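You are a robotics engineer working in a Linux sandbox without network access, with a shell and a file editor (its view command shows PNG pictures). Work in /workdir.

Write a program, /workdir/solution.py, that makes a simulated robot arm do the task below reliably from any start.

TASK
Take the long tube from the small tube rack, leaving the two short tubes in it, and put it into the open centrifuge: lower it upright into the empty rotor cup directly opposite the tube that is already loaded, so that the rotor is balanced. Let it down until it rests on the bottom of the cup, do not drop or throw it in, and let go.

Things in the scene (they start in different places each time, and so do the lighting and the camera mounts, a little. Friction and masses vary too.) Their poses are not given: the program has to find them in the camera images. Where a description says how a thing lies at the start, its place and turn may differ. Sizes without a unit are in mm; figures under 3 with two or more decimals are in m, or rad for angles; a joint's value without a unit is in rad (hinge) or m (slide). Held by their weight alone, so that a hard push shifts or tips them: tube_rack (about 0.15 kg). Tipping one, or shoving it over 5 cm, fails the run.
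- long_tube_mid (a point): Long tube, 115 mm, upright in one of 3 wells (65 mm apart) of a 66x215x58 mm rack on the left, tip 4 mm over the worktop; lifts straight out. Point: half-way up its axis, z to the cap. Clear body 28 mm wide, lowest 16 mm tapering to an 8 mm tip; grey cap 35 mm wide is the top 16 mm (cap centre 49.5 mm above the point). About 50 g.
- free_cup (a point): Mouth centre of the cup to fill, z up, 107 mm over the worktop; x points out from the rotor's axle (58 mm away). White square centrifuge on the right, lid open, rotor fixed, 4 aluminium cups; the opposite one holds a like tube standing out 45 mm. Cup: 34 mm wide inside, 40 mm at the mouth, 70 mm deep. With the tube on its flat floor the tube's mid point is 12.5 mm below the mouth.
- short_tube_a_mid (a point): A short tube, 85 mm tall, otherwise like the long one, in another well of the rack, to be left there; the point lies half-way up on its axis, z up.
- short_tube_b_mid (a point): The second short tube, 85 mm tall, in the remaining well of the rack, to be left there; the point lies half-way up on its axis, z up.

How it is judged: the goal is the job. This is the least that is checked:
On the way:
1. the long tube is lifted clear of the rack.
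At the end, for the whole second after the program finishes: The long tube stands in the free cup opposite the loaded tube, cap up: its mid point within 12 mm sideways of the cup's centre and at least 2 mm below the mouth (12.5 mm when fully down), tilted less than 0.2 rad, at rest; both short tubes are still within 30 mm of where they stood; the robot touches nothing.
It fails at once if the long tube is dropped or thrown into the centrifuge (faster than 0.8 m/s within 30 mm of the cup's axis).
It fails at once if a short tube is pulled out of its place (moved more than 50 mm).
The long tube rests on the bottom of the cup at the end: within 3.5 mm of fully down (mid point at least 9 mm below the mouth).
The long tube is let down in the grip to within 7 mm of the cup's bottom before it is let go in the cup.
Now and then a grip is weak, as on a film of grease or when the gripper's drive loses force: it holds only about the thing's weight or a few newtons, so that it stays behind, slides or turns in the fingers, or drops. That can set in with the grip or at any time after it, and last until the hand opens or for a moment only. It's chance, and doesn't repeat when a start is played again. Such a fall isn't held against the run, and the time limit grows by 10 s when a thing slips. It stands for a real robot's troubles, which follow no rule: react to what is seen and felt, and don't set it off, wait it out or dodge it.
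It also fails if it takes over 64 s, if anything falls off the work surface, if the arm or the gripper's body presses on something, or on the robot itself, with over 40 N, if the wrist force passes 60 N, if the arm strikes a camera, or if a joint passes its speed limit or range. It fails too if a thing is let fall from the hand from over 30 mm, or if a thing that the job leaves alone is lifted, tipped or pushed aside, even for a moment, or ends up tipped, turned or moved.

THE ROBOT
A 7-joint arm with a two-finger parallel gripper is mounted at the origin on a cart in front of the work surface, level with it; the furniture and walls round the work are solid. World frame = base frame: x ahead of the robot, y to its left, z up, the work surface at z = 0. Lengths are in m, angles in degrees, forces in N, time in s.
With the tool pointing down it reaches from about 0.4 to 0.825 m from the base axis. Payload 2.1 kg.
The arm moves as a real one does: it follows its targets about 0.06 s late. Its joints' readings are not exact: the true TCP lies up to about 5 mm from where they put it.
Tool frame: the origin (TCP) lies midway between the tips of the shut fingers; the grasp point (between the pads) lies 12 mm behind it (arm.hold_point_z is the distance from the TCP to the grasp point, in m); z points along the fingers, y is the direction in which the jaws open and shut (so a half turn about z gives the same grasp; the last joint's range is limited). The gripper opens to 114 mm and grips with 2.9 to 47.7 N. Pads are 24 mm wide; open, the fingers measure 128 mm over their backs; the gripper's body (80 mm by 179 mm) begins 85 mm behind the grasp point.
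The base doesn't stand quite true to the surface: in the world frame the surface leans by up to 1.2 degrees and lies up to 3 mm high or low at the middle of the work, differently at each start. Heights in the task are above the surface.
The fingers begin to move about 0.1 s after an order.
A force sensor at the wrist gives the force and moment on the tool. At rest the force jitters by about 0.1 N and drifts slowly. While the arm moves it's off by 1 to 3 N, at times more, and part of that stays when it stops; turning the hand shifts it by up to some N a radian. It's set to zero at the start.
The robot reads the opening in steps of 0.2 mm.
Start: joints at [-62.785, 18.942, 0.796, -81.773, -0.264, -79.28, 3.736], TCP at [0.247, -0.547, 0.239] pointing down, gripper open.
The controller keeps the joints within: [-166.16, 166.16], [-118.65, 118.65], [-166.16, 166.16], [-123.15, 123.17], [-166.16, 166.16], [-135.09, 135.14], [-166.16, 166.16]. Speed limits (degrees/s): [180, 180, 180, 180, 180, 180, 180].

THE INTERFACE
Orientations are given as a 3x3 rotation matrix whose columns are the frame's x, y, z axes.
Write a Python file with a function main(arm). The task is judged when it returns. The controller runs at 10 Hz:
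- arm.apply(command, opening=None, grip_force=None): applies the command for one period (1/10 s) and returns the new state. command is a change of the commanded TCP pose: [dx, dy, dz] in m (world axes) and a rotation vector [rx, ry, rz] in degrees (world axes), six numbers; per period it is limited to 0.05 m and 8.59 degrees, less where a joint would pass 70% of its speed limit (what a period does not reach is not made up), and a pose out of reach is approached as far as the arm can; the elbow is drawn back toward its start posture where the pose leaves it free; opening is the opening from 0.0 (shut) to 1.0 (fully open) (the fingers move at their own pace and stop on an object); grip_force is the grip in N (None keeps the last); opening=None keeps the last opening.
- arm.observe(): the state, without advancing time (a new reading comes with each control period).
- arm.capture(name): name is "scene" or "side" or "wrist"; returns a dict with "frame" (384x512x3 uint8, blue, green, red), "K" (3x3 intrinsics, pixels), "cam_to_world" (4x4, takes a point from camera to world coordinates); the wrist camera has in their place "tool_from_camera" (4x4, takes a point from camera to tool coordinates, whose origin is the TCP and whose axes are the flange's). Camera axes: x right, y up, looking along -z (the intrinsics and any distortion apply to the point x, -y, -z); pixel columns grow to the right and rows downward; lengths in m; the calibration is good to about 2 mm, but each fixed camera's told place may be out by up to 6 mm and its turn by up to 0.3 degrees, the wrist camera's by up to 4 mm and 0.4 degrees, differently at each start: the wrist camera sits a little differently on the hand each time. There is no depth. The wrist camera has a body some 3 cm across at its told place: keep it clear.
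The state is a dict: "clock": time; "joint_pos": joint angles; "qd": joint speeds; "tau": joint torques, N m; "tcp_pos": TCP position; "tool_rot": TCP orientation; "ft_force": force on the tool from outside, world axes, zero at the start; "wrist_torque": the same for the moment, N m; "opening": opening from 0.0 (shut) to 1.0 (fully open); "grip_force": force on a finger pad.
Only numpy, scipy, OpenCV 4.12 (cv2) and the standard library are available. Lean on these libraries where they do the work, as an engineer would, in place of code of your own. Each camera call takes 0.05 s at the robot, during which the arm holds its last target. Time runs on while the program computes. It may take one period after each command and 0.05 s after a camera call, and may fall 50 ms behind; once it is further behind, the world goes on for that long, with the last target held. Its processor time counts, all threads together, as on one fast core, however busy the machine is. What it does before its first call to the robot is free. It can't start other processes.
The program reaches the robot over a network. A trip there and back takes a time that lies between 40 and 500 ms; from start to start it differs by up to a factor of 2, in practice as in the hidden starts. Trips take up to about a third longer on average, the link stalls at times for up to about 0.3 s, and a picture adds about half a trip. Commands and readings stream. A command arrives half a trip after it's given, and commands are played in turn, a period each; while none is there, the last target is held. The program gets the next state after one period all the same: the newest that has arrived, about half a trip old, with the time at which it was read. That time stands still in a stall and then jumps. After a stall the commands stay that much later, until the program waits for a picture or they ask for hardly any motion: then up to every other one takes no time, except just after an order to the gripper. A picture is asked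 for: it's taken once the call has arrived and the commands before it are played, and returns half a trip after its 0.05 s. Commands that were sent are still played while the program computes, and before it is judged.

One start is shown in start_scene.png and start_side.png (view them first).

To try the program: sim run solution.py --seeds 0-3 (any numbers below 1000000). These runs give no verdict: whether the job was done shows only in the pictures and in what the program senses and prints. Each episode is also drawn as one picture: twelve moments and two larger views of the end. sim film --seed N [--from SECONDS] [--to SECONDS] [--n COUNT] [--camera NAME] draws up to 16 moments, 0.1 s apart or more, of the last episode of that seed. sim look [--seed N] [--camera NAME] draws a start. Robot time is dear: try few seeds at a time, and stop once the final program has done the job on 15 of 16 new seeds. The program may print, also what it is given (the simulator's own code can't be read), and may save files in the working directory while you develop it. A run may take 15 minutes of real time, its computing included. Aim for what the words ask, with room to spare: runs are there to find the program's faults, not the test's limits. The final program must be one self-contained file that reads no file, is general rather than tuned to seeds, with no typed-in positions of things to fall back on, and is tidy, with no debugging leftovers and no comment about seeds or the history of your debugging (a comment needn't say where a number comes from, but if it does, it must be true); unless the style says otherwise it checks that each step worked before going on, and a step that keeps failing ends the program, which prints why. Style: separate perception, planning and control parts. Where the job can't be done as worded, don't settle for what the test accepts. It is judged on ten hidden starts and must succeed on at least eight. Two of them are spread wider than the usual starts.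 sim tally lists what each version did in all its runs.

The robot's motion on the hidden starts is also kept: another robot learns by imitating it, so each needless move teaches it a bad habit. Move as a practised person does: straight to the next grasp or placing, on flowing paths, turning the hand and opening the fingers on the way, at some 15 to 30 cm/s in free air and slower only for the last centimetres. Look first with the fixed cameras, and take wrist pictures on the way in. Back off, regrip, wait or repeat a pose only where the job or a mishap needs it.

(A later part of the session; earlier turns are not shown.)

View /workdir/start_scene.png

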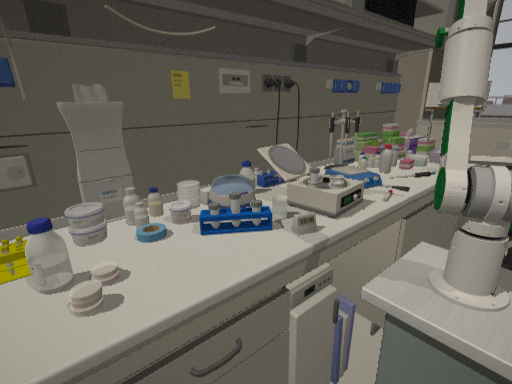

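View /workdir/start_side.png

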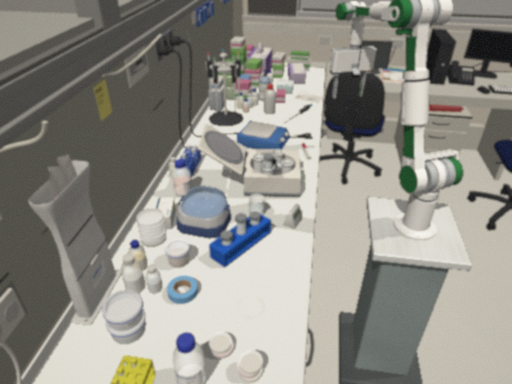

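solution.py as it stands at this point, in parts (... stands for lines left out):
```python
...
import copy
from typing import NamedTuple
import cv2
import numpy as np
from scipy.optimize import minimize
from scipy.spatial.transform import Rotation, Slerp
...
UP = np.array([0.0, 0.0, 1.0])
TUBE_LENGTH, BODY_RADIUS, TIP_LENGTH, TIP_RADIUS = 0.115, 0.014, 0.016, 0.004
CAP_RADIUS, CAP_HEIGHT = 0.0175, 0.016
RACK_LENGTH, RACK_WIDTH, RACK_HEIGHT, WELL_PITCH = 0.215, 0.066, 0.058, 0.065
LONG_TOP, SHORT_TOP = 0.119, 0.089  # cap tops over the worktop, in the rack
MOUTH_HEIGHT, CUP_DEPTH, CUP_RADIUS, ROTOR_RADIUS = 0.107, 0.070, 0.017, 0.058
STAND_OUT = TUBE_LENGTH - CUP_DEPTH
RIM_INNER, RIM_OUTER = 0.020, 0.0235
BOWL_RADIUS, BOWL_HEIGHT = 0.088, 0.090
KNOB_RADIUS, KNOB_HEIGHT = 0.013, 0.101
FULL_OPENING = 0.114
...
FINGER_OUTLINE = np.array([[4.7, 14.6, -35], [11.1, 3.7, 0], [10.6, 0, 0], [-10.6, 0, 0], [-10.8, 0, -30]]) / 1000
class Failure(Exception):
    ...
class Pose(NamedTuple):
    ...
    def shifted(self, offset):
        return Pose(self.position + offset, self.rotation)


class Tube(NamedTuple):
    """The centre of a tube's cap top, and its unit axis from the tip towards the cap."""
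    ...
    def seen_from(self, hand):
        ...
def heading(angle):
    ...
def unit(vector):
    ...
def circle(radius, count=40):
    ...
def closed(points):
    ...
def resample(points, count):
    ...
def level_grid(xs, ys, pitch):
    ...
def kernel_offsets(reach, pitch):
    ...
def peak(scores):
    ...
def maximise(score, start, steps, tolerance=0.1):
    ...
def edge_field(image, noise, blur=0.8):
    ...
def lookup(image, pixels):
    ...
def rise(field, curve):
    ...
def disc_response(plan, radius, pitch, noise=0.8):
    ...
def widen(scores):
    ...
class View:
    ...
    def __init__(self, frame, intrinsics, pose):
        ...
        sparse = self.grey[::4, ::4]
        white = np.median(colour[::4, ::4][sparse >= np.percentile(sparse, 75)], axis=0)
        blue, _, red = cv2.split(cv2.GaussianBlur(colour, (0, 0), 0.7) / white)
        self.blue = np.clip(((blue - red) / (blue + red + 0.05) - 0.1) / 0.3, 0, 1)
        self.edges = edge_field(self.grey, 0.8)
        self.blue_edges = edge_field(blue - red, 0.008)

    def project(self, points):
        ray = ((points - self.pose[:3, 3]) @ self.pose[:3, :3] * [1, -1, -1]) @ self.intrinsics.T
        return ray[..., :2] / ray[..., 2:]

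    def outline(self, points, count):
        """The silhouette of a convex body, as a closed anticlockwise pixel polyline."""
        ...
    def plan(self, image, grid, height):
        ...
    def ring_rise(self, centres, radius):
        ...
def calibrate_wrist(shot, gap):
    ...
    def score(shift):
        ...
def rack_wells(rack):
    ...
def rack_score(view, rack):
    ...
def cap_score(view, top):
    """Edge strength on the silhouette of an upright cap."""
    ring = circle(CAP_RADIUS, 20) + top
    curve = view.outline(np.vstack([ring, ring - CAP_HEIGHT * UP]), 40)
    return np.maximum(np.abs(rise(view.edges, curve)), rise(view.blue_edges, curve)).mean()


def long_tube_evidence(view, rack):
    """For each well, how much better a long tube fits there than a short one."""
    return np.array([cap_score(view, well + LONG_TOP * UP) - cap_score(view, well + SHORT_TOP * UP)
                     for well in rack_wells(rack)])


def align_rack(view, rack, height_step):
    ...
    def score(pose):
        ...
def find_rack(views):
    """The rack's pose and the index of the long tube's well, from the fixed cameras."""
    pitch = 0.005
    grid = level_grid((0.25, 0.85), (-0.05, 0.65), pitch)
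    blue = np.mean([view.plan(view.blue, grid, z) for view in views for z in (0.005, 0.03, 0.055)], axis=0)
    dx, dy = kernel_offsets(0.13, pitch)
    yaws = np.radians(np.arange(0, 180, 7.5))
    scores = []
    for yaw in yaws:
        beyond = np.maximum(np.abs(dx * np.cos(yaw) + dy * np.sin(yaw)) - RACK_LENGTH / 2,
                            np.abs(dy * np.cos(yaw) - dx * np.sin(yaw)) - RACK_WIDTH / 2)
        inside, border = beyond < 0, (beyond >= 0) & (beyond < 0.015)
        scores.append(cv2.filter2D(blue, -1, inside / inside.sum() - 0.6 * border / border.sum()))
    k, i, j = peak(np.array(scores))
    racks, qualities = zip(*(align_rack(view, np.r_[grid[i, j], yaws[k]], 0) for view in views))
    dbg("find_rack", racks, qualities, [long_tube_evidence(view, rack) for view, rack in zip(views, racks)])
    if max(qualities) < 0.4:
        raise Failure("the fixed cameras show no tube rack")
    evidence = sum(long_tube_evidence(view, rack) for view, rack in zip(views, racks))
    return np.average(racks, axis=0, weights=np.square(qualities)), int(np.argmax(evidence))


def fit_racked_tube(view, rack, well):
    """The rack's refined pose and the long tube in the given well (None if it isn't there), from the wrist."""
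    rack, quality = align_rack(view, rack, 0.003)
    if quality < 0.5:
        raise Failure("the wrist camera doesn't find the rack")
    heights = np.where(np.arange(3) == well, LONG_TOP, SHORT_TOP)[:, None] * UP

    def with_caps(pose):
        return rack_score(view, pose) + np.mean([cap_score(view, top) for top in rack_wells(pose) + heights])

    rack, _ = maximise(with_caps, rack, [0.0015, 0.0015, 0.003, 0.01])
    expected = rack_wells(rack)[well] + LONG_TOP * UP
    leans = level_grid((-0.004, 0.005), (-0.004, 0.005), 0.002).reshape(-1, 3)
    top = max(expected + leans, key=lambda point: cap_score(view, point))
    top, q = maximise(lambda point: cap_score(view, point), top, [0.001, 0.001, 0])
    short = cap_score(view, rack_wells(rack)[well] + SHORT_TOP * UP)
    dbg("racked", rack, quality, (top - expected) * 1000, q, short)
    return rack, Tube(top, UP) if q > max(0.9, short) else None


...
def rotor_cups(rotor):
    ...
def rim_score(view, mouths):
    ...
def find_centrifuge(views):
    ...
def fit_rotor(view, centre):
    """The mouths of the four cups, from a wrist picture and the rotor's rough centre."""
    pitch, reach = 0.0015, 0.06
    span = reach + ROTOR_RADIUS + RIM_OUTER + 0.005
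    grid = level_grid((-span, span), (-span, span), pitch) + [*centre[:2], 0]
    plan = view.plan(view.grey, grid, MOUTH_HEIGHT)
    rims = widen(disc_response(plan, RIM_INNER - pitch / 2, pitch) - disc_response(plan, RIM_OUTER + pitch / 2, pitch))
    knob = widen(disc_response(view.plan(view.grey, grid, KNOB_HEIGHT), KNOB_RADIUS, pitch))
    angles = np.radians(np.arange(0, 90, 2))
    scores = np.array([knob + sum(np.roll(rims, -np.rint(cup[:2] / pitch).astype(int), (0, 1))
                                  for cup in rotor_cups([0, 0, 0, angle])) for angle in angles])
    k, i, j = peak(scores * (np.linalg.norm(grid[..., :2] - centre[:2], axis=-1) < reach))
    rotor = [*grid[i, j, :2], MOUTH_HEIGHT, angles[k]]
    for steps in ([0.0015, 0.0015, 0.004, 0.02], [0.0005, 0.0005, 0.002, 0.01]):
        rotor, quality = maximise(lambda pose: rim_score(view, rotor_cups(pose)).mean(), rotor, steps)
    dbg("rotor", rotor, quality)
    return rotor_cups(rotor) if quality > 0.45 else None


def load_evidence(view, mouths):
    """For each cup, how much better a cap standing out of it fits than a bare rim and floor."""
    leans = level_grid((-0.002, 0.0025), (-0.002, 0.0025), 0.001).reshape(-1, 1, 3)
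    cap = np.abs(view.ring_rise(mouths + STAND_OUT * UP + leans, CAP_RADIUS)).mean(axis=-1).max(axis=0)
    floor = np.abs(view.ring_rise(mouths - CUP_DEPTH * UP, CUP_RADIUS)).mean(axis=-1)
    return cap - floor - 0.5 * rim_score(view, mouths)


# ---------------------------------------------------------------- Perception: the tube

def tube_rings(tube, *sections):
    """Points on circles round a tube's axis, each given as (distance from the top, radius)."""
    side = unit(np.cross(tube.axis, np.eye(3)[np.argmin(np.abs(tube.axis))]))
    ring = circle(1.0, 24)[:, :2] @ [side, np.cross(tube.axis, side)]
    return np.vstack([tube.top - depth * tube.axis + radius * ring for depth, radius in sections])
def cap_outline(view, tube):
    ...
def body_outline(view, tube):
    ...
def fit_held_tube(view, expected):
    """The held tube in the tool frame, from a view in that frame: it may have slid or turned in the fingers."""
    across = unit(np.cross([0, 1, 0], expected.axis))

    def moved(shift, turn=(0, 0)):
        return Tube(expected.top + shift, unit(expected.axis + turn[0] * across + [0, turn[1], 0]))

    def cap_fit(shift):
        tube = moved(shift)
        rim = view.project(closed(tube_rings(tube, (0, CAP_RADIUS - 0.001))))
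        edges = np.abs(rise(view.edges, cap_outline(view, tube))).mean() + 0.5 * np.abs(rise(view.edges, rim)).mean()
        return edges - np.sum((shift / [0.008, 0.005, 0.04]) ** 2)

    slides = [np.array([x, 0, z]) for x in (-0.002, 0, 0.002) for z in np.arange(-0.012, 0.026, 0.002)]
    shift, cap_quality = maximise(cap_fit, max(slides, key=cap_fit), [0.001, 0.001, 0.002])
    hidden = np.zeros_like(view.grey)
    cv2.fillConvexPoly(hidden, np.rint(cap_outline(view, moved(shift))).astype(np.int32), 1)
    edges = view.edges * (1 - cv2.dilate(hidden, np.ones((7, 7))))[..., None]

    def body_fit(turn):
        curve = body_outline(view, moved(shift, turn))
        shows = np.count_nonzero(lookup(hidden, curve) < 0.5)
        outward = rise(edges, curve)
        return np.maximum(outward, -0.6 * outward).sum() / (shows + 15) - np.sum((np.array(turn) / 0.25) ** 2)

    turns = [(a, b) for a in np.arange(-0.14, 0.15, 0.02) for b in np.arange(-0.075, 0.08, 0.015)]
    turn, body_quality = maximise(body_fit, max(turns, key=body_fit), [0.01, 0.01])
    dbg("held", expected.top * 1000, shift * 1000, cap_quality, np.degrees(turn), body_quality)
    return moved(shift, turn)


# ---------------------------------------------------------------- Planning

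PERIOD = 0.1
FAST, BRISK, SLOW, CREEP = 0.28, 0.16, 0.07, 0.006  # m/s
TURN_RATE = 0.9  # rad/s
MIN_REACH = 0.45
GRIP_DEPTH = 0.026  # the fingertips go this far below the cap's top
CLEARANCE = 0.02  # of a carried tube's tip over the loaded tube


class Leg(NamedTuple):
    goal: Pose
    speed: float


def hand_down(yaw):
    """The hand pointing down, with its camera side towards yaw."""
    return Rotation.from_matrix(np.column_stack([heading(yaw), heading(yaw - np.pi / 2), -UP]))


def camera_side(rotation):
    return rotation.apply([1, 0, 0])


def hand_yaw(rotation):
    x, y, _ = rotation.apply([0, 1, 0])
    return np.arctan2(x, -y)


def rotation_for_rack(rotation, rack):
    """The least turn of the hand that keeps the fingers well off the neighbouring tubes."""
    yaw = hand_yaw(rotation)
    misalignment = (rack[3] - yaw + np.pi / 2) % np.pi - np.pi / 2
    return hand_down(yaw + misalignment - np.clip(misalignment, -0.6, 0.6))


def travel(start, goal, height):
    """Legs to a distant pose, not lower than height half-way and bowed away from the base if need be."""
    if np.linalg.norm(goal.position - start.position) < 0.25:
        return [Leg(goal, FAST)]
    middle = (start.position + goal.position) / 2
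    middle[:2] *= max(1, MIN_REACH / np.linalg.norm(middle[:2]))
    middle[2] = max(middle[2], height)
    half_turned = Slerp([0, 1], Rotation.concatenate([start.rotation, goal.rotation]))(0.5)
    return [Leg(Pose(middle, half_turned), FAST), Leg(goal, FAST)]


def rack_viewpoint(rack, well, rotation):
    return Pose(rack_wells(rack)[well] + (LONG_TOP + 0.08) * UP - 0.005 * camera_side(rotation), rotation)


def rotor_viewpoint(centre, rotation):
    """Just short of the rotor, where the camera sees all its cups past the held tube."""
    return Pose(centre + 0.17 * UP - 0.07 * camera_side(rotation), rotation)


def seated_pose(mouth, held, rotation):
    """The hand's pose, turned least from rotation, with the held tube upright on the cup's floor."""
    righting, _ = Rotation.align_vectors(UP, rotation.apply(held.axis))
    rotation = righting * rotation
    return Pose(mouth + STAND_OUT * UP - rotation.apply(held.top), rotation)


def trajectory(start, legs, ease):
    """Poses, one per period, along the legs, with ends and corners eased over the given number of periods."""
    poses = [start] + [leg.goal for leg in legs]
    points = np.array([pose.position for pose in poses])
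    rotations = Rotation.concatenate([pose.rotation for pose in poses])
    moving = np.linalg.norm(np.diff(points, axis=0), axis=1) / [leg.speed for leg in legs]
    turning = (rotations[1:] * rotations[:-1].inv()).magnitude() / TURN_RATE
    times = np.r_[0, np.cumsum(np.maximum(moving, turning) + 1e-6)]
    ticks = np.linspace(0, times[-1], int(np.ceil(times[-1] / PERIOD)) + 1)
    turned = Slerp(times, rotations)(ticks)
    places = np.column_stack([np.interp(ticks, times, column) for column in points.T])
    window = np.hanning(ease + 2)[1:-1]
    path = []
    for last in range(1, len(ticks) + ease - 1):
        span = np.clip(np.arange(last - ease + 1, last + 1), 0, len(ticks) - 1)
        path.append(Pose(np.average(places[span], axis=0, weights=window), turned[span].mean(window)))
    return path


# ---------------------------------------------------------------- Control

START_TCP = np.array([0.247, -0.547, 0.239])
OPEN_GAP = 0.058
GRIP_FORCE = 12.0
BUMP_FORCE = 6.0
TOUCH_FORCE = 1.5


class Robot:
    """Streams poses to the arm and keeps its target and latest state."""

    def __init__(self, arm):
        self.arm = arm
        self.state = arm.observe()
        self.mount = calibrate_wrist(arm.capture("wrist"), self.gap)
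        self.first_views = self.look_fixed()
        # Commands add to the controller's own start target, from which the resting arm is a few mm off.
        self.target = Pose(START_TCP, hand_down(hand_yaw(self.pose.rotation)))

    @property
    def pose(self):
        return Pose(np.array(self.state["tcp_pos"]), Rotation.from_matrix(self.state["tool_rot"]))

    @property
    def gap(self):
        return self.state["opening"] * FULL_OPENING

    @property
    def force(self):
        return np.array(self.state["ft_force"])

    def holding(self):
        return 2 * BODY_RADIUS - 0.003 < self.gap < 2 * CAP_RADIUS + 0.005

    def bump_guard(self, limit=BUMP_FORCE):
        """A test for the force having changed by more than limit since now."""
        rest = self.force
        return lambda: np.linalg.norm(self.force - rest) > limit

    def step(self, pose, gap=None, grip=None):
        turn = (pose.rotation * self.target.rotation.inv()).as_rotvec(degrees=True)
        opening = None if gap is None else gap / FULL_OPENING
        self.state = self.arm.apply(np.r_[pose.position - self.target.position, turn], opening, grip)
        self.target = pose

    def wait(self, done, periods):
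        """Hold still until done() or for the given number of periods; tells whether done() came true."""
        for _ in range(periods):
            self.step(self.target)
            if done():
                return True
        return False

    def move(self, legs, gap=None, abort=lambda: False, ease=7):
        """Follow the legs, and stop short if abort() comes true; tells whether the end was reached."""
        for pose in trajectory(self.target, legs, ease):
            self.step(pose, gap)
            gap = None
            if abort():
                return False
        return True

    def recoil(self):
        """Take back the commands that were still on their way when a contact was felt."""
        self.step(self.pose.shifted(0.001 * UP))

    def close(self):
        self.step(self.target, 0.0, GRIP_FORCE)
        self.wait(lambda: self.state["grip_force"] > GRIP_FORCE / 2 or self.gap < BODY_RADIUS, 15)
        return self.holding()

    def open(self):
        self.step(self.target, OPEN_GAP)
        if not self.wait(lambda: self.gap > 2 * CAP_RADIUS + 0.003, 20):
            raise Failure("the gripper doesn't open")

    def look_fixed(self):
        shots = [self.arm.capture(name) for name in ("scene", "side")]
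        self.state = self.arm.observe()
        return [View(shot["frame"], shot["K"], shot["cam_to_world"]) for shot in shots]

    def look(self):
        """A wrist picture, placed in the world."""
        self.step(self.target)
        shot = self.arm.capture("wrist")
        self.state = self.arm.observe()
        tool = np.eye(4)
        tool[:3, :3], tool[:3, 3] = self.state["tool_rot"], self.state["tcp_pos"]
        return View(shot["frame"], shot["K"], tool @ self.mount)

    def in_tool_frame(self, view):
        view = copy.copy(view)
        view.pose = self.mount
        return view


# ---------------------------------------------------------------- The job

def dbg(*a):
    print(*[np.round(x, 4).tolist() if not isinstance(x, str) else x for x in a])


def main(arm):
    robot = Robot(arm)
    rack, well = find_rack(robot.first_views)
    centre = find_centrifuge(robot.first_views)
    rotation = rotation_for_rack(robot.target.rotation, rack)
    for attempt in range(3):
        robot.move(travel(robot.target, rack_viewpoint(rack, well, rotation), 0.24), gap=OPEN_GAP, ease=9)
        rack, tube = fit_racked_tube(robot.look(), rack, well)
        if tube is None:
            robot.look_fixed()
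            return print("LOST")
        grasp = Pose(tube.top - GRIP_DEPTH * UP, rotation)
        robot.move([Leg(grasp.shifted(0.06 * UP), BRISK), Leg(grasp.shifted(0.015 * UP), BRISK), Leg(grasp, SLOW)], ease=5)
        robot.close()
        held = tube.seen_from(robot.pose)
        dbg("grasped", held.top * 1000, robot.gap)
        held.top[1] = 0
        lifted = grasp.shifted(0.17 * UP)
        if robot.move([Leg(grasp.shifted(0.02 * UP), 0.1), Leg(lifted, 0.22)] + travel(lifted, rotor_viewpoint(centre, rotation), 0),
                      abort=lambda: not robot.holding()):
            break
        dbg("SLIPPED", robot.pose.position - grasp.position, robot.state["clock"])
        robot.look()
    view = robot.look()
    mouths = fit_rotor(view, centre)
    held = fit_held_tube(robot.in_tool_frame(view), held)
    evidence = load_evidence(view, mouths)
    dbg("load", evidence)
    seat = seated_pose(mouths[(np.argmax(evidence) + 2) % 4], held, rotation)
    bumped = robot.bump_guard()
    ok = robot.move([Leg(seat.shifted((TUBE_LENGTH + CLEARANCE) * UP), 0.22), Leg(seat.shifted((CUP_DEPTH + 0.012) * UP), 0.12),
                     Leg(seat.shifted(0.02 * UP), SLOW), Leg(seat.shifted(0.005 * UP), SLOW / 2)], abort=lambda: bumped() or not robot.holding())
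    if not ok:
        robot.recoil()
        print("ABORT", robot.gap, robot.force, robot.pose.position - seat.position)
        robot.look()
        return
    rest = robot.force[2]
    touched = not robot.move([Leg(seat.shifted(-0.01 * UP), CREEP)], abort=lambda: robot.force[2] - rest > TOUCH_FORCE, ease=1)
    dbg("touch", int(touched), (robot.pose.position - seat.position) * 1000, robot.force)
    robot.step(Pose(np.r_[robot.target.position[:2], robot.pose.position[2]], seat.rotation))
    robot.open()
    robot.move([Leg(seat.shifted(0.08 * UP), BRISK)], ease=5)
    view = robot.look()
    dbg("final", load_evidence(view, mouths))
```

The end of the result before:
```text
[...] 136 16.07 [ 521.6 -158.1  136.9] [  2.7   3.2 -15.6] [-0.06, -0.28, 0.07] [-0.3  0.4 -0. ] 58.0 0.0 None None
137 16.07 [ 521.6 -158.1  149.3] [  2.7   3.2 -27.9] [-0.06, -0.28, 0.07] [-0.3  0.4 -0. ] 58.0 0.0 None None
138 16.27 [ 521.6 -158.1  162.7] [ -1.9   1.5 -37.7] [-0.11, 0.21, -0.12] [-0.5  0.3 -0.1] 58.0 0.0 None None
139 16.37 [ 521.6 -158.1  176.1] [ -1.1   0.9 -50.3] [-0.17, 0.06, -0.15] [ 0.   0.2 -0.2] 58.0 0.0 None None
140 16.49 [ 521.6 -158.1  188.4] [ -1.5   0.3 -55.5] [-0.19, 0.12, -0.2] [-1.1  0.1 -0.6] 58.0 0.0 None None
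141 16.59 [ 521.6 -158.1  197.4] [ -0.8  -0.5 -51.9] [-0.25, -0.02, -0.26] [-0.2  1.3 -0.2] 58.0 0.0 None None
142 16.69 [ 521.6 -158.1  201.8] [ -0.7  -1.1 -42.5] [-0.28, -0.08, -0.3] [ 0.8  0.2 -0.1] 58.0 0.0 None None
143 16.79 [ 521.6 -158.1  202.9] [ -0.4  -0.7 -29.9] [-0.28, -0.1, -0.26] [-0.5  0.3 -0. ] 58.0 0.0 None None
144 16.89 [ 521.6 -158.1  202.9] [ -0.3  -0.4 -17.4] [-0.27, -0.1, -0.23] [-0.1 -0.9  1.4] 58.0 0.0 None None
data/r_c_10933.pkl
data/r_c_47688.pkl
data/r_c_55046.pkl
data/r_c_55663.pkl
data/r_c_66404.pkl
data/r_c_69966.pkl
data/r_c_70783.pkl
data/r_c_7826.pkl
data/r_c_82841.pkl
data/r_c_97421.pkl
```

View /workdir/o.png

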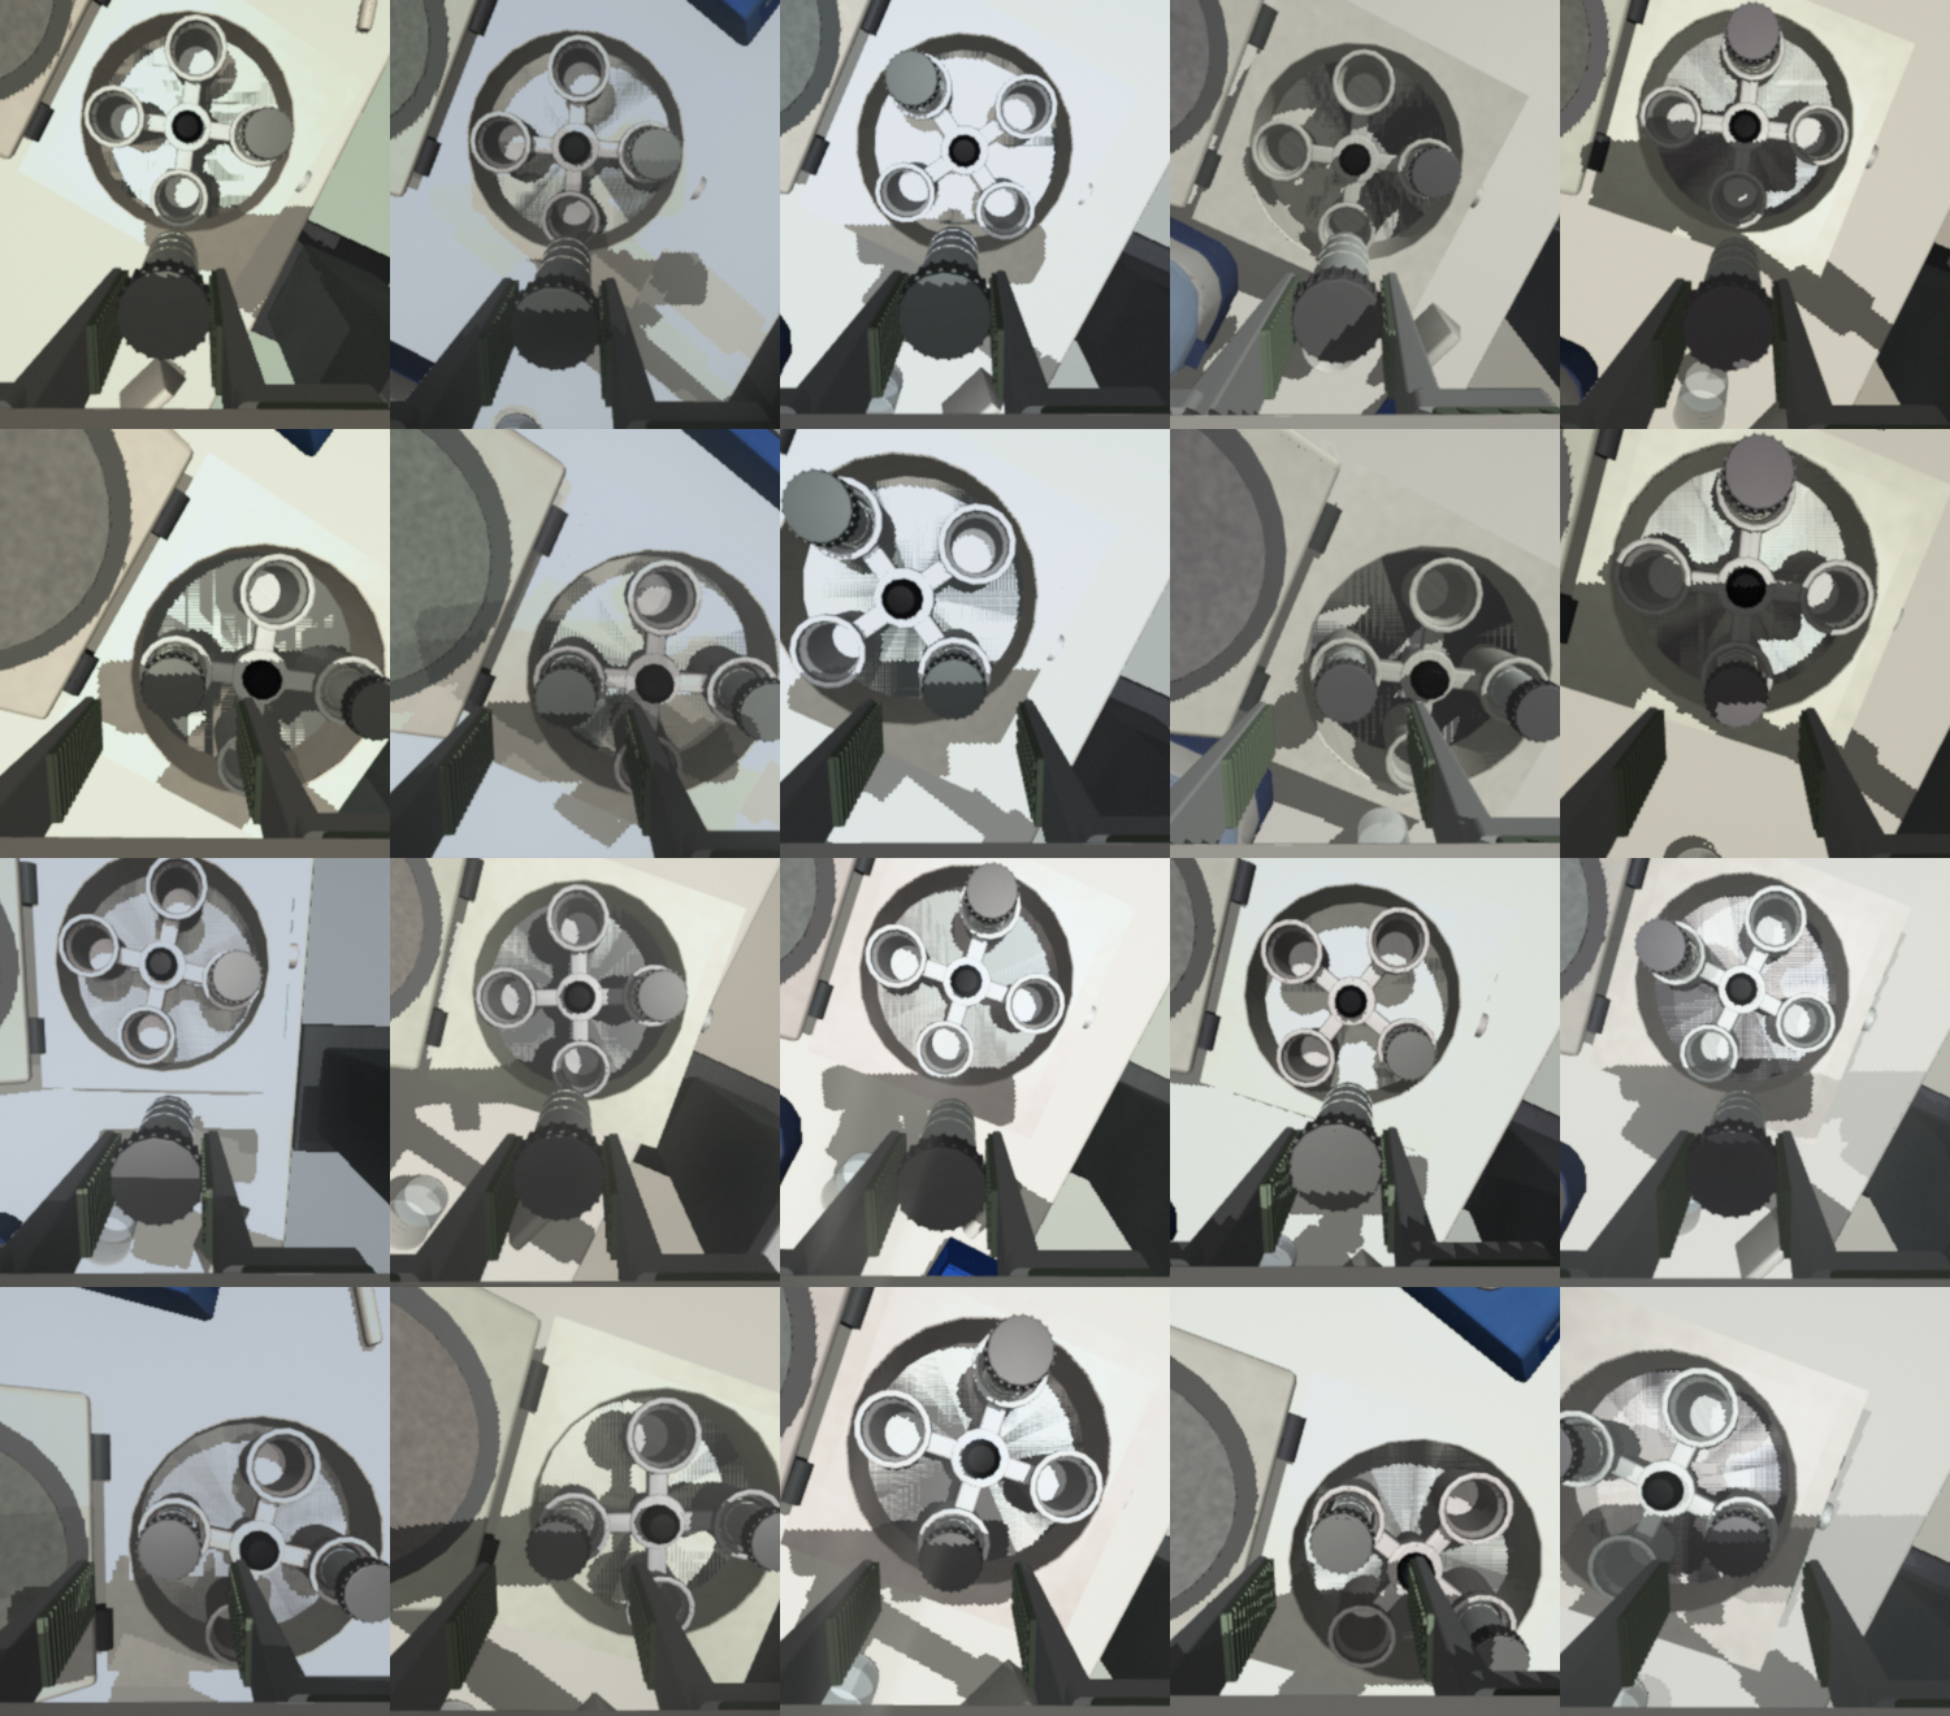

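```bash
cd /workdir; python3 - <<'E'
s=open('solution.py').read()
def rep(a,b):
    global s
    assert s.count(a)==1,a
    s=s.replace(a,b)
rep('''    racks, qualities = zip(*(align_rack(view, np.r_[grid[i, j], yaws[k]], 0) for view in views))
''','''    rack = np.r_[grid[i, j], yaws[k]]
    for _ in range(2):
        racks, qualities = zip(*(align_rack(view, rack, 0) for view in views))
        rack = racks[np.argmax(qualities)]
''')
rep('''    top, q = maximise(lambda point: cap_score(view, point), top, [0.001, 0.001, 0])
    short = cap_score(view, rack_wells(rack)[well] + SHORT_TOP * UP)
    dbg("racked", rack, quality, (top - expected) * 1000, q, short)
    return rack, Tube(top, UP) if q > max(0.9, short) else None
''','''    short = cap_score(view, rack_wells(rack)[well] + SHORT_TOP * UP)
    dbg("racked", rack, quality, (top - expected) * 1000, cap_quality, short)
    return rack, Tube(top, UP) if cap_quality > max(0.9, short) else None
''')
rep('''    leans = level_grid((-0.004, 0.005), (-0.004, 0.005), 0.002).reshape(-1, 3)
    top = max(expected + leans, key=lambda point: cap_score(view, point))
''','''    top, cap_quality = fit_cap(view, expected)
''')
rep('''def long_tube_evidence''','''def fit_cap(view, expected):
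    """The top of a standing tube's cap, which may lean a little from where it is expected, and its score."""
    def score(top):
        return cap_score(view, top)

    leans = level_grid((-0.004, 0.005), (-0.004, 0.005), 0.002).reshape(-1, 3)
    return maximise(score, max(expected + leans, key=score), [0.001, 0.001, 0])


def long_tube_evidence''')
rep('''def load_evidence(view, mouths):
    """For each cup, how much better a cap standing out of it fits than a bare rim and floor."""''','''def find_free_cup(view, mouths):
    """The mouth opposite the loaded cup, which shows a cap and no bare rim or floor; None if that is unclear."""''')
rep('''    return cap - floor - 0.5 * rim_score(view, mouths)
''','''    evidence = cap - floor - 0.5 * rim_score(view, mouths)
    second, loaded = np.argsort(evidence)[-2:]
    dbg("load", evidence)
    return mouths[(loaded + 2) % 4] if evidence[loaded] - evidence[second] > 0.2 else None


def tube_in_cup(view, mouth):
    """Whether a cap shows where that of a fully lowered tube belongs."""
    top, quality = fit_cap(view, mouth + STAND_OUT * UP)
    dbg("in cup", (top - mouth) * 1000, quality)
    return quality > 0.75 and np.linalg.norm((top - mouth)[:2]) < 0.009
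''')
rep('''"""The mouths of the four cups, from a wrist picture and the rotor's rough centre."""''','''"""The mouths of the four cups (None if they don't show), from the wrist and the rotor's rough centre."""''')
rep("np.arange(-0.012, 0.026, 0.002)","np.arange(-0.02, 0.026, 0.002)")
rep('''    """The held tube in the tool frame, from a view in that frame: it may have slid or turned in the fingers."""
''','''    """The held tube in the tool frame, from a wrist view in that frame: it may have slid or turned."""
''')
rep('''    def project(self, points):''','''    def placed(self, pose):
        """The same picture, with the camera's pose given in another frame."""
        view = copy.copy(self)
        view.pose = pose
        return view

    def project(self, points):''')
s=s[:s.index("# ---------------------------------------------------------------- Planning")]+'''# ---------------------------------------------------------------- Planning

PERIOD = 0.1
FAST, BRISK, SLOW, CREEP = 0.28, 0.18, 0.07, 0.005  # m/s
TURN_RATE = 0.9  # rad/s
SWAY_PERIODS = 7  # the arm's sideways sway lasts about this long: easing over it leaves the arm still
MIN_REACH = 0.45
TRAVEL_HEIGHT = 0.24  # of the empty fingertips, well over the loaded tube
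GRIP_DEPTH = 0.026  # the fingertips go this far below the cap's top
CLEARANCE = 0.02  # of a carried tube's tip over the loaded tube
FEEL_HEIGHT = 0.004  # over the cup's floor, from where the floor is felt for


class Leg(NamedTuple):
    goal: Pose
    speed: float


def hand_down(yaw):
    """The hand pointing down, with its camera side towards yaw."""
    return Rotation.from_matrix(np.column_stack([heading(yaw), heading(yaw - np.pi / 2), -UP]))


def hand_yaw(rotation):
    x, y, _ = rotation.apply([1, 0, 0])
    return np.arctan2(y, x)


def yaw_for_rack(yaw, rack):
    """The nearest yaw that keeps the fingers well off the neighbouring tubes."""
    misalignment = (rack[3] - yaw + np.pi / 2) % np.pi - np.pi / 2
    return yaw + misalignment - np.clip(misalignment, -0.6, 0.6)


def rack_viewpoint(rack, well, yaw):
    return Pose(rack_wells(rack)[well] + (LONG_TOP + 0.08) * UP - 0.005 * heading(yaw), hand_down(yaw))


def rotor_viewpoint(centre, yaw):
    """Just short of the rotor, where the camera sees all its cups past the held tube."""
    return Pose(centre + 0.17 * UP - 0.067 * heading(yaw), hand_down(yaw))


def seated_pose(mouth, held, yaw):
    """The hand's pose with the held tube upright on the cup's floor."""
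    righting, _ = Rotation.align_vectors(UP, hand_down(yaw).apply(held.axis))
    rotation = righting * hand_down(yaw)
    return Pose(mouth + STAND_OUT * UP - rotation.apply(held.top), rotation)


def travel_legs(start, goal):
    """To a pose in free air; a long way passes high enough, and bows away from the base if need be."""
    if np.linalg.norm(goal.position - start.position) < 0.25:
        return [Leg(goal, FAST)]
    middle = (start.position + goal.position) / 2
    middle[:2] *= max(1, MIN_REACH / np.linalg.norm(middle[:2]))
    middle[2] = max(middle[2], TRAVEL_HEIGHT)
    half_turned = Rotation.concatenate([start.rotation, goal.rotation]).mean()
    return [Leg(Pose(middle, half_turned), FAST), Leg(goal, FAST)]


def grasp_legs(grasp):
    return [Leg(grasp.raised(0.06), BRISK), Leg(grasp.raised(0.012), BRISK), Leg(grasp, SLOW)]


def carry_legs(grasp, goal):
    """Straight up out of the well and past the short tubes, then over to the goal."""
    lifted = grasp.raised(0.17)
    return [Leg(grasp.raised(0.02), 0.1), Leg(lifted, 0.22)] + travel_legs(lifted, goal)


def lowering_legs(seat):
    """Over the cup, then straight down to just above its floor."""
    return [Leg(seat.raised(TUBE_LENGTH + CLEARANCE), 0.22), Leg(seat.raised(CUP_DEPTH), 0.12),
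            Leg(seat.raised(0.015), SLOW), Leg(seat.raised(FEEL_HEIGHT), SLOW / 2)]


def trajectory(start, legs, ease):
    """Poses, one per period, along the legs, with ends and corners eased over about ease periods."""
    poses = [start] + [leg.goal for leg in legs]
    points = np.array([pose.position for pose in poses])
    rotations = Rotation.concatenate([pose.rotation for pose in poses])
    moving = np.linalg.norm(np.diff(points, axis=0), axis=1) / [leg.speed for leg in legs]
    turning = (rotations[1:] * rotations[:-1].inv()).magnitude() / TURN_RATE
    times = np.r_[0, np.cumsum(np.maximum(moving, turning) + 1e-6)]
    ticks = np.linspace(0, times[-1], int(np.ceil(times[-1] / PERIOD)) + 1)
    turned = Slerp(times, rotations)(ticks)
    places = np.column_stack([np.interp(ticks, times, column) for column in points.T])
    window = np.convolve(np.ones(ease), np.ones(3))
    path = []
    for last in range(1, len(ticks) + len(window) - 1):
        span = np.clip(np.arange(last - len(window), last) + 1, 0, len(ticks) - 1)
        path.append(Pose(np.average(places[span], axis=0, weights=window), turned[span].mean(window)))
    return path


# ---------------------------------------------------------------- Control

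START_TCP = np.array([0.247, -0.547, 0.239])
OPEN_GAP = 0.058
GRIP_FORCE = 11.0
BUMP_FORCE = 6.0  # stops a move
TOUCH_FORCE = 1.5  # marks the cup's floor, and is the side load to which the hand gives way


class Robot:
    """Streams poses to the arm and keeps its target and latest state."""

    def __init__(self, arm):
        self.arm = arm
        self.state = arm.observe()
        self.mount = calibrate_wrist(arm.capture("wrist"), self.gap)
        # Commands add to the controller's start target, from which the resting arm is a few mm off.
        self.target = Pose(START_TCP, hand_down(hand_yaw(self.pose.rotation)))
        self.last_step = np.zeros(3)

    @property
    def pose(self):
        return Pose(np.array(self.state["tcp_pos"]), Rotation.from_matrix(self.state["tool_rot"]))

    @property
    def gap(self):
        return self.state["opening"] * FULL_OPENING

    @property
    def force(self):
        return np.array(self.state["ft_force"])

    def holding(self):
        return 2 * BODY_RADIUS - 0.003 < self.gap < 2 * CAP_RADIUS + 0.005

    def pushed(self, rest):
        return np.linalg.norm(self.force - rest) > BUMP_FORCE

    def step(self, pose, gap=None, grip=None):
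        self.last_step = pose.position - self.target.position
        turn = (pose.rotation * self.target.rotation.inv()).as_rotvec(degrees=True)
        self.state = self.arm.apply(np.r_[self.last_step, turn], None if gap is None else gap / FULL_OPENING, grip)
        self.target = pose

    def wait(self, done, periods):
        """Hold still until done(), for at most the given periods; tells whether it came true."""
        for _ in range(periods):
            self.step(self.target)
            if done():
                return True
        return False

    def move(self, legs, gap=None, abort=lambda: False, ease=SWAY_PERIODS):
        """Follow the legs, and stop short if abort() comes true; tells whether the end was reached."""
        for pose in trajectory(self.target, legs, ease):
            self.step(pose, gap)
            gap = None
            if abort():
                return False
        return True

    def brake(self):
        for share in (0.7, 0.55, 0.4):
            self.step(self.target.shifted(share * self.last_step))

    def recoil(self):
        """Take back the descent that was still on its way when a contact was felt."""
        overshoot = self.pose.position[2] + 0.0007 - self.target.position[2]
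        self.step(self.target.raised(np.clip(overshoot, 0, 0.04)))

    def feel_down(self, reach, rest):
        """Creep down until the held tube bears on something, giving way sideways; tells whether it did."""
        unloaded = self.force[2]
        for _ in range(int(reach / (CREEP * PERIOD))):
            side = (self.force - rest) * [1, 1, 0]
            give = 0.0003 * unit(side) if np.linalg.norm(side) > TOUCH_FORCE else 0
            self.step(self.target.shifted(give - CREEP * PERIOD * UP))
            if self.force[2] - max(unloaded, rest[2]) > TOUCH_FORCE:
                self.recoil()
                return True
        return False

    def close(self):
        """Grip; tells whether something of the tube's width is firmly held."""
        self.step(self.target, 0.0, GRIP_FORCE)
        return self.wait(lambda: self.state["grip_force"] > GRIP_FORCE / 2, 15) and self.holding()

    def open(self):
        self.step(self.target, OPEN_GAP)
        if not self.wait(lambda: self.gap > 2 * CAP_RADIUS + 0.003, 20):
            raise Failure("the gripper doesn't open")

    def look_fixed(self):
        shots = [self.arm.capture(name) for name in ("scene", "side")]
        return [View(shot["frame"], shot["K"], shot["cam_to_world"]) for shot in shots]

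    def look(self):
        """A wrist picture, placed in the world."""
        self.step(self.target)
        shot = self.arm.capture("wrist")
        self.state = self.arm.observe()
        tool = np.eye(4)
        tool[:3, :3], tool[:3, 3] = self.state["tool_rot"], self.state["tcp_pos"]
        return View(shot["frame"], shot["K"], tool @ self.mount)


# ---------------------------------------------------------------- The job

TRIES = 4


def dbg(*a):
    print(*[np.round(x, 4).tolist() if not isinstance(x, str) else x for x in a])


class Job:
    def __init__(self, robot):
        self.robot = robot
        views = robot.look_fixed()
        self.rack, self.well = find_rack(views)
        self.rotor_centre = find_centrifuge(views)
        self.yaw = yaw_for_rack(hand_yaw(robot.target.rotation), self.rack)

    def run(self):
        mouth = self.put_in(self.fetch())
        self.robot.move([Leg(self.robot.target.raised(0.08), BRISK)], ease=3)
        if not tube_in_cup(self.robot.look(), mouth):
            raise Failure("the long tube doesn't show in the free cup")

    def fetch(self):
        """Bring the long tube to the rotor's viewpoint. Returns the tube in the tool frame."""
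        robot = self.robot
        for _ in range(TRIES):
            held = self.grip()
            if held is None:
                continue
            legs = carry_legs(robot.target, rotor_viewpoint(self.rotor_centre, self.yaw))
            if robot.move(legs, abort=lambda: not robot.holding()):
                return held
            print("The tube slipped out of the fingers.")
            dbg("SLIP", robot.pose.position, robot.state["clock"])
            robot.brake()
        raise Failure("the long tube could not be lifted out of the rack")

    def grip(self):
        """Take the long tube by its cap. Returns it in the tool frame, or None with the hand open."""
        robot = self.robot
        robot.move(travel_legs(robot.target, rack_viewpoint(self.rack, self.well, self.yaw)), gap=OPEN_GAP)
        view = robot.look()
        self.rack, tube = fit_racked_tube(view, self.rack, self.well)
        if tube is None:
            evidence = long_tube_evidence(view, self.rack)
            self.well = int(np.argmax(evidence))
            print("The long tube doesn't show in the expected well.")
            return None
        rest = robot.force
        grasp = Pose(tube.top - GRIP_DEPTH * UP, hand_down(self.yaw))
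        if not robot.move(grasp_legs(grasp), abort=lambda: robot.pushed(rest), ease=3):
            print("The fingers met something on the way down.")
            robot.recoil()
            return None
        if not robot.close():
            print("The grip didn't take.")
            robot.open()
            return None
        top, axis = tube.seen_from(robot.pose)
        dbg("grasped", top * 1000, robot.gap)
        return Tube(top * [1, 0, 1], axis)

    def put_in(self, held):
        """Let the held tube down onto the free cup's floor and let go. Returns the cup's mouth."""
        robot = self.robot
        for attempt in range(1, TRIES + 1):
            view = robot.look()
            if not robot.holding():
                raise Failure("the tube slipped out of the fingers over the centrifuge")
            held = fit_held_tube(view.placed(robot.mount), held)
            mouth = self.locate_cup(view)
            if mouth is not None and self.lower(seated_pose(mouth, held, self.yaw)):
                robot.open()
                return mouth
            viewpoint = rotor_viewpoint(self.rotor_centre, self.yaw).raised(0.01 * attempt)
            clear = robot.target.raised(viewpoint.position[2] - robot.target.position[2])
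            robot.move([Leg(clear, BRISK), Leg(viewpoint, BRISK)], ease=4)
        raise Failure("the tube could not be lowered into the free cup")

    def locate_cup(self, view):
        mouths = fit_rotor(view, self.rotor_centre)
        if mouths is None:
            print("The rotor doesn't show.")
            return None
        self.rotor_centre = mouths.mean(axis=0)
        mouth = find_free_cup(view, mouths)
        if mouth is None:
            print("It is unclear which cup is loaded.")
        return mouth

    def lower(self, seat):
        """Lower the tube to its seat; tells whether the fingers may open."""
        robot = self.robot
        rest = robot.force
        if robot.move(lowering_legs(seat), abort=lambda: robot.pushed(rest) or not robot.holding(), ease=5):
            # Without a touch the tube has been sliding up a weak grip, and stands on the floor all the same.
            t = robot.feel_down(FEEL_HEIGHT + 0.008, rest)
            dbg("touch", int(t), (robot.pose.position - seat.position) * 1000, robot.force - rest)
            return True
        robot.recoil()
        if not robot.holding():
            print("The tube slipped out of the fingers on the way down.")
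            return True
        print("The tube met something on the way down.")
        return False


def main(arm):
    try:
        Job(Robot(arm)).run()
        print("Done: the long tube stands in the cup opposite the loaded tube.")
    except Failure as failure:
        print(f"Stopped: {failure}.")
'''
rep('''        return Pose(self.position + offset, self.rotation)
''','''        return Pose(self.position + offset, self.rotation)

    def raised(self, height):
        return self.shifted(height * UP)
''')
open('solution.py','w').write(s)
E
cat > t6.py <<'E'
import solution as S,pickle,glob,numpy as np
from solution import *
S.dbg=lambda *a:None
np.set_printoptions(linewidth=220,suppress=True,precision=2)
def tool(s):
    T=np.eye(4);T[:3,:3]=s['tool_rot'];T[:3,3]=s['tcp_pos'];return T
for f in sorted(glob.glob('data/r_*')):
    P=pickle.load(open(f,'rb'))['pics']
    if len(P)!=6: continue
    m=calibrate_wrist(P[0],.114);vs=[View(p['frame'],p['K'],p['cam_to_world']) for p in P[1:3]]
    r,w=find_rack(vs);c=find_centrifuge(vs)
    v3,v4,v5=[View(p['frame'],p['K'],tool(p['s0'])@m) for p in P[3:]]
    r2,t=fit_racked_tube(v3,r,w)
    wrong=[fit_racked_tube(v3,r,k)[1] is not None for k in range(3) if k!=w]
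    ms=fit_rotor(v4,c);mo=find_free_cup(v4,ms)
    top,q=fit_cap(v5,mo+STAND_OUT*UP)
    print(f,(r2-r)*1e3,t is not None,wrong,np.argmax(long_tube_evidence(v3,r2))==w,(top-mo)*1e3,round(q,2),'empty',round(fit_cap(v4,mo+STAND_OUT*UP)[1],2),np.array([fit_cap(v5,k+STAND_OUT*UP)[1] for k in ms]))
E
python3 t6.py
```

```text
data/r_a_33512.pkl [ 4.01 -1.75  2.84 -4.36] True [False, False] True [ 0.79 -3.14 45.  ] 1.44 empty 1.08 [1.44 0.99 1.07 0.82]
data/r_a_6176.pkl [ 2.54  3.55  0.29 17.77] True [False, False] True [ 1.97 -1.45 45.  ] 1.01 empty 1.02 [0.43 1.46 1.1  1.01]
data/r_a_92345.pkl [ 3.   -2.19 -5.29 -0.68] True [False, False] True [ 2.38 -3.49 45.  ] 0.52 empty 1.49 [0.55 0.63 0.48 0.52]
data/r_a_97840.pkl [ 0.02 -4.37 -0.87 19.86] True [False, False] True [ 5.75 -3.49 45.  ] 1.04 empty 1.33 [0.41 1.04 1.3  1.1 ]
data/r_b_16376.pkl [ 3.59 -8.58 -2.28  5.21] True [False, False] True [-3.13  1.38 45.  ] 0.98 empty 1.58 [0.56 0.98 0.91 1.13]
data/r_b_44942.pkl [-1.7  -0.29  2.51  4.23] True [False, False] True [-3.35  0.23 45.  ] 0.84 empty 1.27 [1.3  0.65 0.84 1.  ]
data/r_b_50105.pkl [ 0.42  6.43 -0.4   2.83] True [False, False] True [-0.09 -2.7  45.  ] 1.16 empty 1.13 [0.45 0.5  0.62 1.16]
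data/r_b_76953.pkl [ 2.25  1.24  2.32 40.23] True [False, False] True [-8.2  -1.23 45.  ] 1.12 empty 1.15 [1.12 1.14 1.04 1.34]
data/r_b_78536.pkl [-4.08  2.75  0.51 16.7 ] True [False, False] True [-1.45  0.46 45.  ] 0.89 empty 1.1 [0.46 0.5  0.89 0.63]
data/r_b_82899.pkl [ 0.2   2.82 -0.32  1.21] True [False, False] True [-0.97 -1.3  45.  ] 1.17 empty 0.98 [1.17 0.56 1.22 1.53]
data/r_c_10933.pkl [-2.    4.45  1.23 16.1 ] True [False, False] True [ 0.19 -1.85 45.  ] 0.92 empty 1.08 [0.92 0.53 1.32 1.28]
data/r_c_47688.pkl [ 1.14 -0.34  0.45 10.52] True [False, False] True [-0.33 -1.8  45.  ] 0.85 empty 1.02 [0.85 0.75 1.27 1.13]
data/r_c_55046.pkl [  0.16   1.23  -4.1  -11.29] True [False, False] True [-0.76 -1.99 45.  ] 1.08 empty 1.12 [0.46 1.08 1.09 1.13]
data/r_c_55663.pkl [ 0.18  5.95 -3.1  11.25] True [False, False] True [-2.03 -0.23 45.  ] 1.01 empty 1.19 [1.01 0.56 1.33 1.13]
data/r_c_66404.pkl [ 2.77 -0.54  0.46  8.41] True [False, False] True [-1.24 -0.95 45.  ] 1.17 empty 0.88 [0.87 1.17 1.07 1.06]
data/r_c_69966.pkl [ 7.05 -0.88  2.16 20.71] True [False, False] True [-1.87 -3.48 45.  ] 1.0 empty 1.01 [0.59 1.26 1.13 1.  ]
data/r_c_70783.pkl [ 0.65 -1.66 -5.22  8.83] True [False, False] True [ 4.03  0.65 45.  ] 1.2 empty 1.15 [1.2  0.75 1.24 1.13]
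data/r_c_7826.pkl [ 2.32 -6.94 -2.11 -6.91] True [False, False] True [-0.59 -1.   45.  ] 1.18 empty 1.1 [0.99 1.18 1.08 1.06]
data/r_c_82841.pkl [ 1.67  2.88 -0.62 -3.  ] True [False, False] True [ 1.73  1.49 45.  ] 1.15 empty 1.06 [0.46 0.93 0.67 1.15]
data/r_c_97421.pkl [ 2.27  2.56 -1.6   6.23] True [False, False] True [ 0.82 -2.07 45.  ] 0.98 empty 1.45 [0.51 0.98 1.08 1.16]
```

```bash
cd /workdir; cat > t7.py <<'E'
import solution as S,pickle,glob,numpy as np
from solution import *
S.dbg=lambda *a:None
np.set_printoptions(linewidth=220,suppress=True,precision=2)
def tool(s):
    T=np.eye(4);T[:3,:3]=s['tool_rot'];T[:3,3]=s['tcp_pos'];return T
def ev(view,mouth):
    near=level_grid((-.004,.0045),(-.004,.0045),.001).reshape(-1,3)+mouth
    rim=rim_score(view,near);floor=-view.ring_rise(near-CUP_DEPTH*UP,CUP_RADIUS);floor=np.abs(floor).mean(-1)
    cap=np.abs(view.ring_rise(near+STAND_OUT*UP,CAP_RADIUS-.0005)).mean(-1)
    k=np.argmax(cap);inner=np.mean([np.abs(view.ring_rise(near[k]+STAND_OUT*UP,r)).mean() for r in (.006,.009,.012,.0145)])
    j=np.argmax(rim)
    return np.array([cap.max(),inner,rim[j],floor[j],cap.max()-floor[j]-.5*rim[j],cap.max()-2*inner])
for f in sorted(glob.glob('data/r_*')):
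    P=pickle.load(open(f,'rb'))['pics']
    if len(P)!=6: continue
    m=calibrate_wrist(P[0],.114);vs=[View(p['frame'],p['K'],p['cam_to_world']) for p in P[1:3]]
    c=find_centrifuge(vs)
    v3,v4,v5=[View(p['frame'],p['K'],tool(p['s0'])@m) for p in P[3:]]
    ms=fit_rotor(v4,c);mo=find_free_cup(v4,ms)
    print(f[5:],ev(v5,mo),ev(v4,mo))
E
python3 t7.py
```

```text
r_a_33512.pkl [0.98 0.11 0.29 0.29 0.54 0.77] [ 0.8   0.6   0.73  0.7  -0.26 -0.4 ]
r_a_6176.pkl [1.15 0.22 0.82 0.43 0.3  0.71] [ 0.79  0.6   1.22  0.81 -0.63 -0.41]
r_a_92345.pkl [ 0.46  0.33  0.3   0.3   0.01 -0.21] [ 1.19  0.58  0.93  1.08 -0.36  0.03]
r_a_97840.pkl [ 0.81  0.36  0.66  0.49 -0.01  0.08] [ 1.19  0.55  1.25  0.99 -0.43  0.09]
r_b_16376.pkl [0.97 0.34 0.64 0.59 0.05 0.29] [ 0.99  0.68  1.26  1.25 -0.88 -0.37]
r_b_44942.pkl [1.03 0.23 0.6  0.47 0.26 0.58] [ 1.16  0.56  1.39  1.03 -0.57  0.04]
r_b_50105.pkl [1.05 0.17 0.61 0.5  0.25 0.72] [ 0.94  0.5   1.26  1.14 -0.83 -0.05]
r_b_76953.pkl [ 0.63  0.34  0.63  0.51 -0.19 -0.05] [ 0.94  0.52  1.39  1.06 -0.82 -0.11]
r_b_78536.pkl [ 0.83  0.22  0.76  0.49 -0.04  0.38] [ 0.98  0.49  1.3   1.14 -0.8   0.  ]
r_b_82899.pkl [0.94 0.21 0.43 0.46 0.26 0.51] [ 0.87  0.47  1.34  0.95 -0.76 -0.08]
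r_c_10933.pkl [ 1.    0.22  0.74  0.7  -0.07  0.56] [ 0.79  0.62  1.22  1.   -0.82 -0.45]
r_c_47688.pkl [1.06 0.23 0.83 0.37 0.27 0.6 ] [ 0.79  0.61  1.25  1.05 -0.89 -0.44]
r_c_55046.pkl [1.15 0.24 0.72 0.54 0.26 0.67] [ 0.97  0.44  1.2   1.06 -0.69  0.09]
r_c_55663.pkl [1.15 0.14 0.75 0.63 0.14 0.88] [ 0.71  0.46  1.1   1.   -0.83 -0.21]
r_c_66404.pkl [0.85 0.26 0.47 0.33 0.29 0.34] [ 0.83  0.45  0.93  0.93 -0.56 -0.08]
r_c_69966.pkl [1.09 0.27 0.72 0.58 0.15 0.55] [ 0.65  0.55  1.3   0.73 -0.73 -0.45]
r_c_70783.pkl [1.09 0.23 0.38 0.89 0.02 0.64] [ 0.91  0.61  1.46  1.08 -0.9  -0.31]
r_c_7826.pkl [ 1.12  0.31  0.79  0.8  -0.08  0.5 ] [ 1.08  0.51  1.3   1.14 -0.71  0.07]
r_c_82841.pkl [1.19 0.17 0.81 0.67 0.11 0.84] [ 0.81  0.66  1.33  0.8  -0.66 -0.5 ]
r_c_97421.pkl [1.03 0.26 0.6  0.59 0.14 0.51] [ 1.08  0.63  1.25  1.05 -0.59 -0.18]
```

```bash
cd /workdir; python3 - <<'E'
s=open('solution.py').read()
a=s.index("def find_free_cup");b=s.index("# ---------------------------------------------------------------- Perception: the tube")
s=s[:a]+'''def load_evidence(view, mouth):
    """Positive for a cup with a smooth cap standing out of it, negative for one that shows its rim and floor."""
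    def ring_edge(centres, radius):
        return np.abs(view.ring_rise(centres, radius)).mean(axis=-1)

    near = level_grid((-0.004, 0.0045), (-0.004, 0.0045), 0.001).reshape(-1, 3) + mouth
    rims, caps = rim_score(view, near), ring_edge(near + STAND_OUT * UP, CAP_RADIUS - 0.0005)
    floor = ring_edge(near[np.argmax(rims)] - CUP_DEPTH * UP, CUP_RADIUS)
    clutter = np.mean([ring_edge(near[np.argmax(caps)] + STAND_OUT * UP, r) for r in (0.006, 0.009, 0.012, 0.0145)])
    return 1.15 + caps.max() - 2 * clutter - floor - 0.5 * rims.max()


def find_free_cup(view, mouths):
    """The mouth opposite the loaded cup; None if it is unclear which one is loaded."""
    evidence = np.array([load_evidence(view, mouth) for mouth in mouths])
    second, loaded = np.argsort(evidence)[-2:]
    dbg("load", evidence)
    return mouths[(loaded + 2) % 4] if evidence[loaded] > max(0, evidence[second] + 0.3) else None


'''+s[b:]
s=s.replace("if not tube_in_cup(self.robot.look(), mouth):","e = load_evidence(self.robot.look(), mouth)\n        dbg('final', e)\n        if e < 0:")
open('solution.py','w').write(s)
t=open('t7.py').read().replace("print(f[5:],ev(v5,mo),ev(v4,mo))","print(f[5:],np.sort([load_evidence(v4,k) for k in ms]),round(load_evidence(v5,mo),2))")
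open('t7.py','w').write(t)
E
python3 t7.py
```

```text
r_a_33512.pkl [-0.53 -0.31 -0.08  0.74] 1.48
r_a_6176.pkl [-0.68 -0.59 -0.24  1.12] 1.01
r_a_92345.pkl [-0.48 -0.37  0.13  0.86] 0.49
r_a_97840.pkl [-0.88 -0.37 -0.18  0.89] 0.41
r_b_16376.pkl [-1.1  -1.04 -0.66  1.14] 0.53
r_b_44942.pkl [-1.12 -1.01 -0.54  0.97] 0.96
r_b_50105.pkl [-0.97 -0.86 -0.67  0.87] 1.06
r_b_76953.pkl [-0.85 -0.73 -0.72  0.83] 0.28
r_b_78536.pkl [-0.96 -0.78 -0.63  1.06] 0.66
r_b_82899.pkl [-0.79 -0.66 -0.56  0.91] 0.98
r_c_10933.pkl [-1.   -0.92 -0.57  0.99] 0.65
r_c_47688.pkl [-0.96 -0.75 -0.52  0.83] 0.96
r_c_55046.pkl [-0.99 -0.42 -0.4   1.09] 0.92
r_c_55663.pkl [-0.6  -0.39 -0.18  1.07] 1.02
r_c_66404.pkl [-0.74 -0.32  0.07  1.08] 0.92
r_c_69966.pkl [-0.72 -0.68 -0.49  0.78] 0.75
r_c_70783.pkl [-0.97 -0.81 -0.63  0.96] 0.71
r_c_7826.pkl [-0.99 -0.57 -0.2   0.97] 0.46
r_c_82841.pkl [-0.91 -0.82 -0.53  0.96] 0.92
r_c_97421.pkl [-0.71 -0.62 -0.52  0.87] 0.77
```

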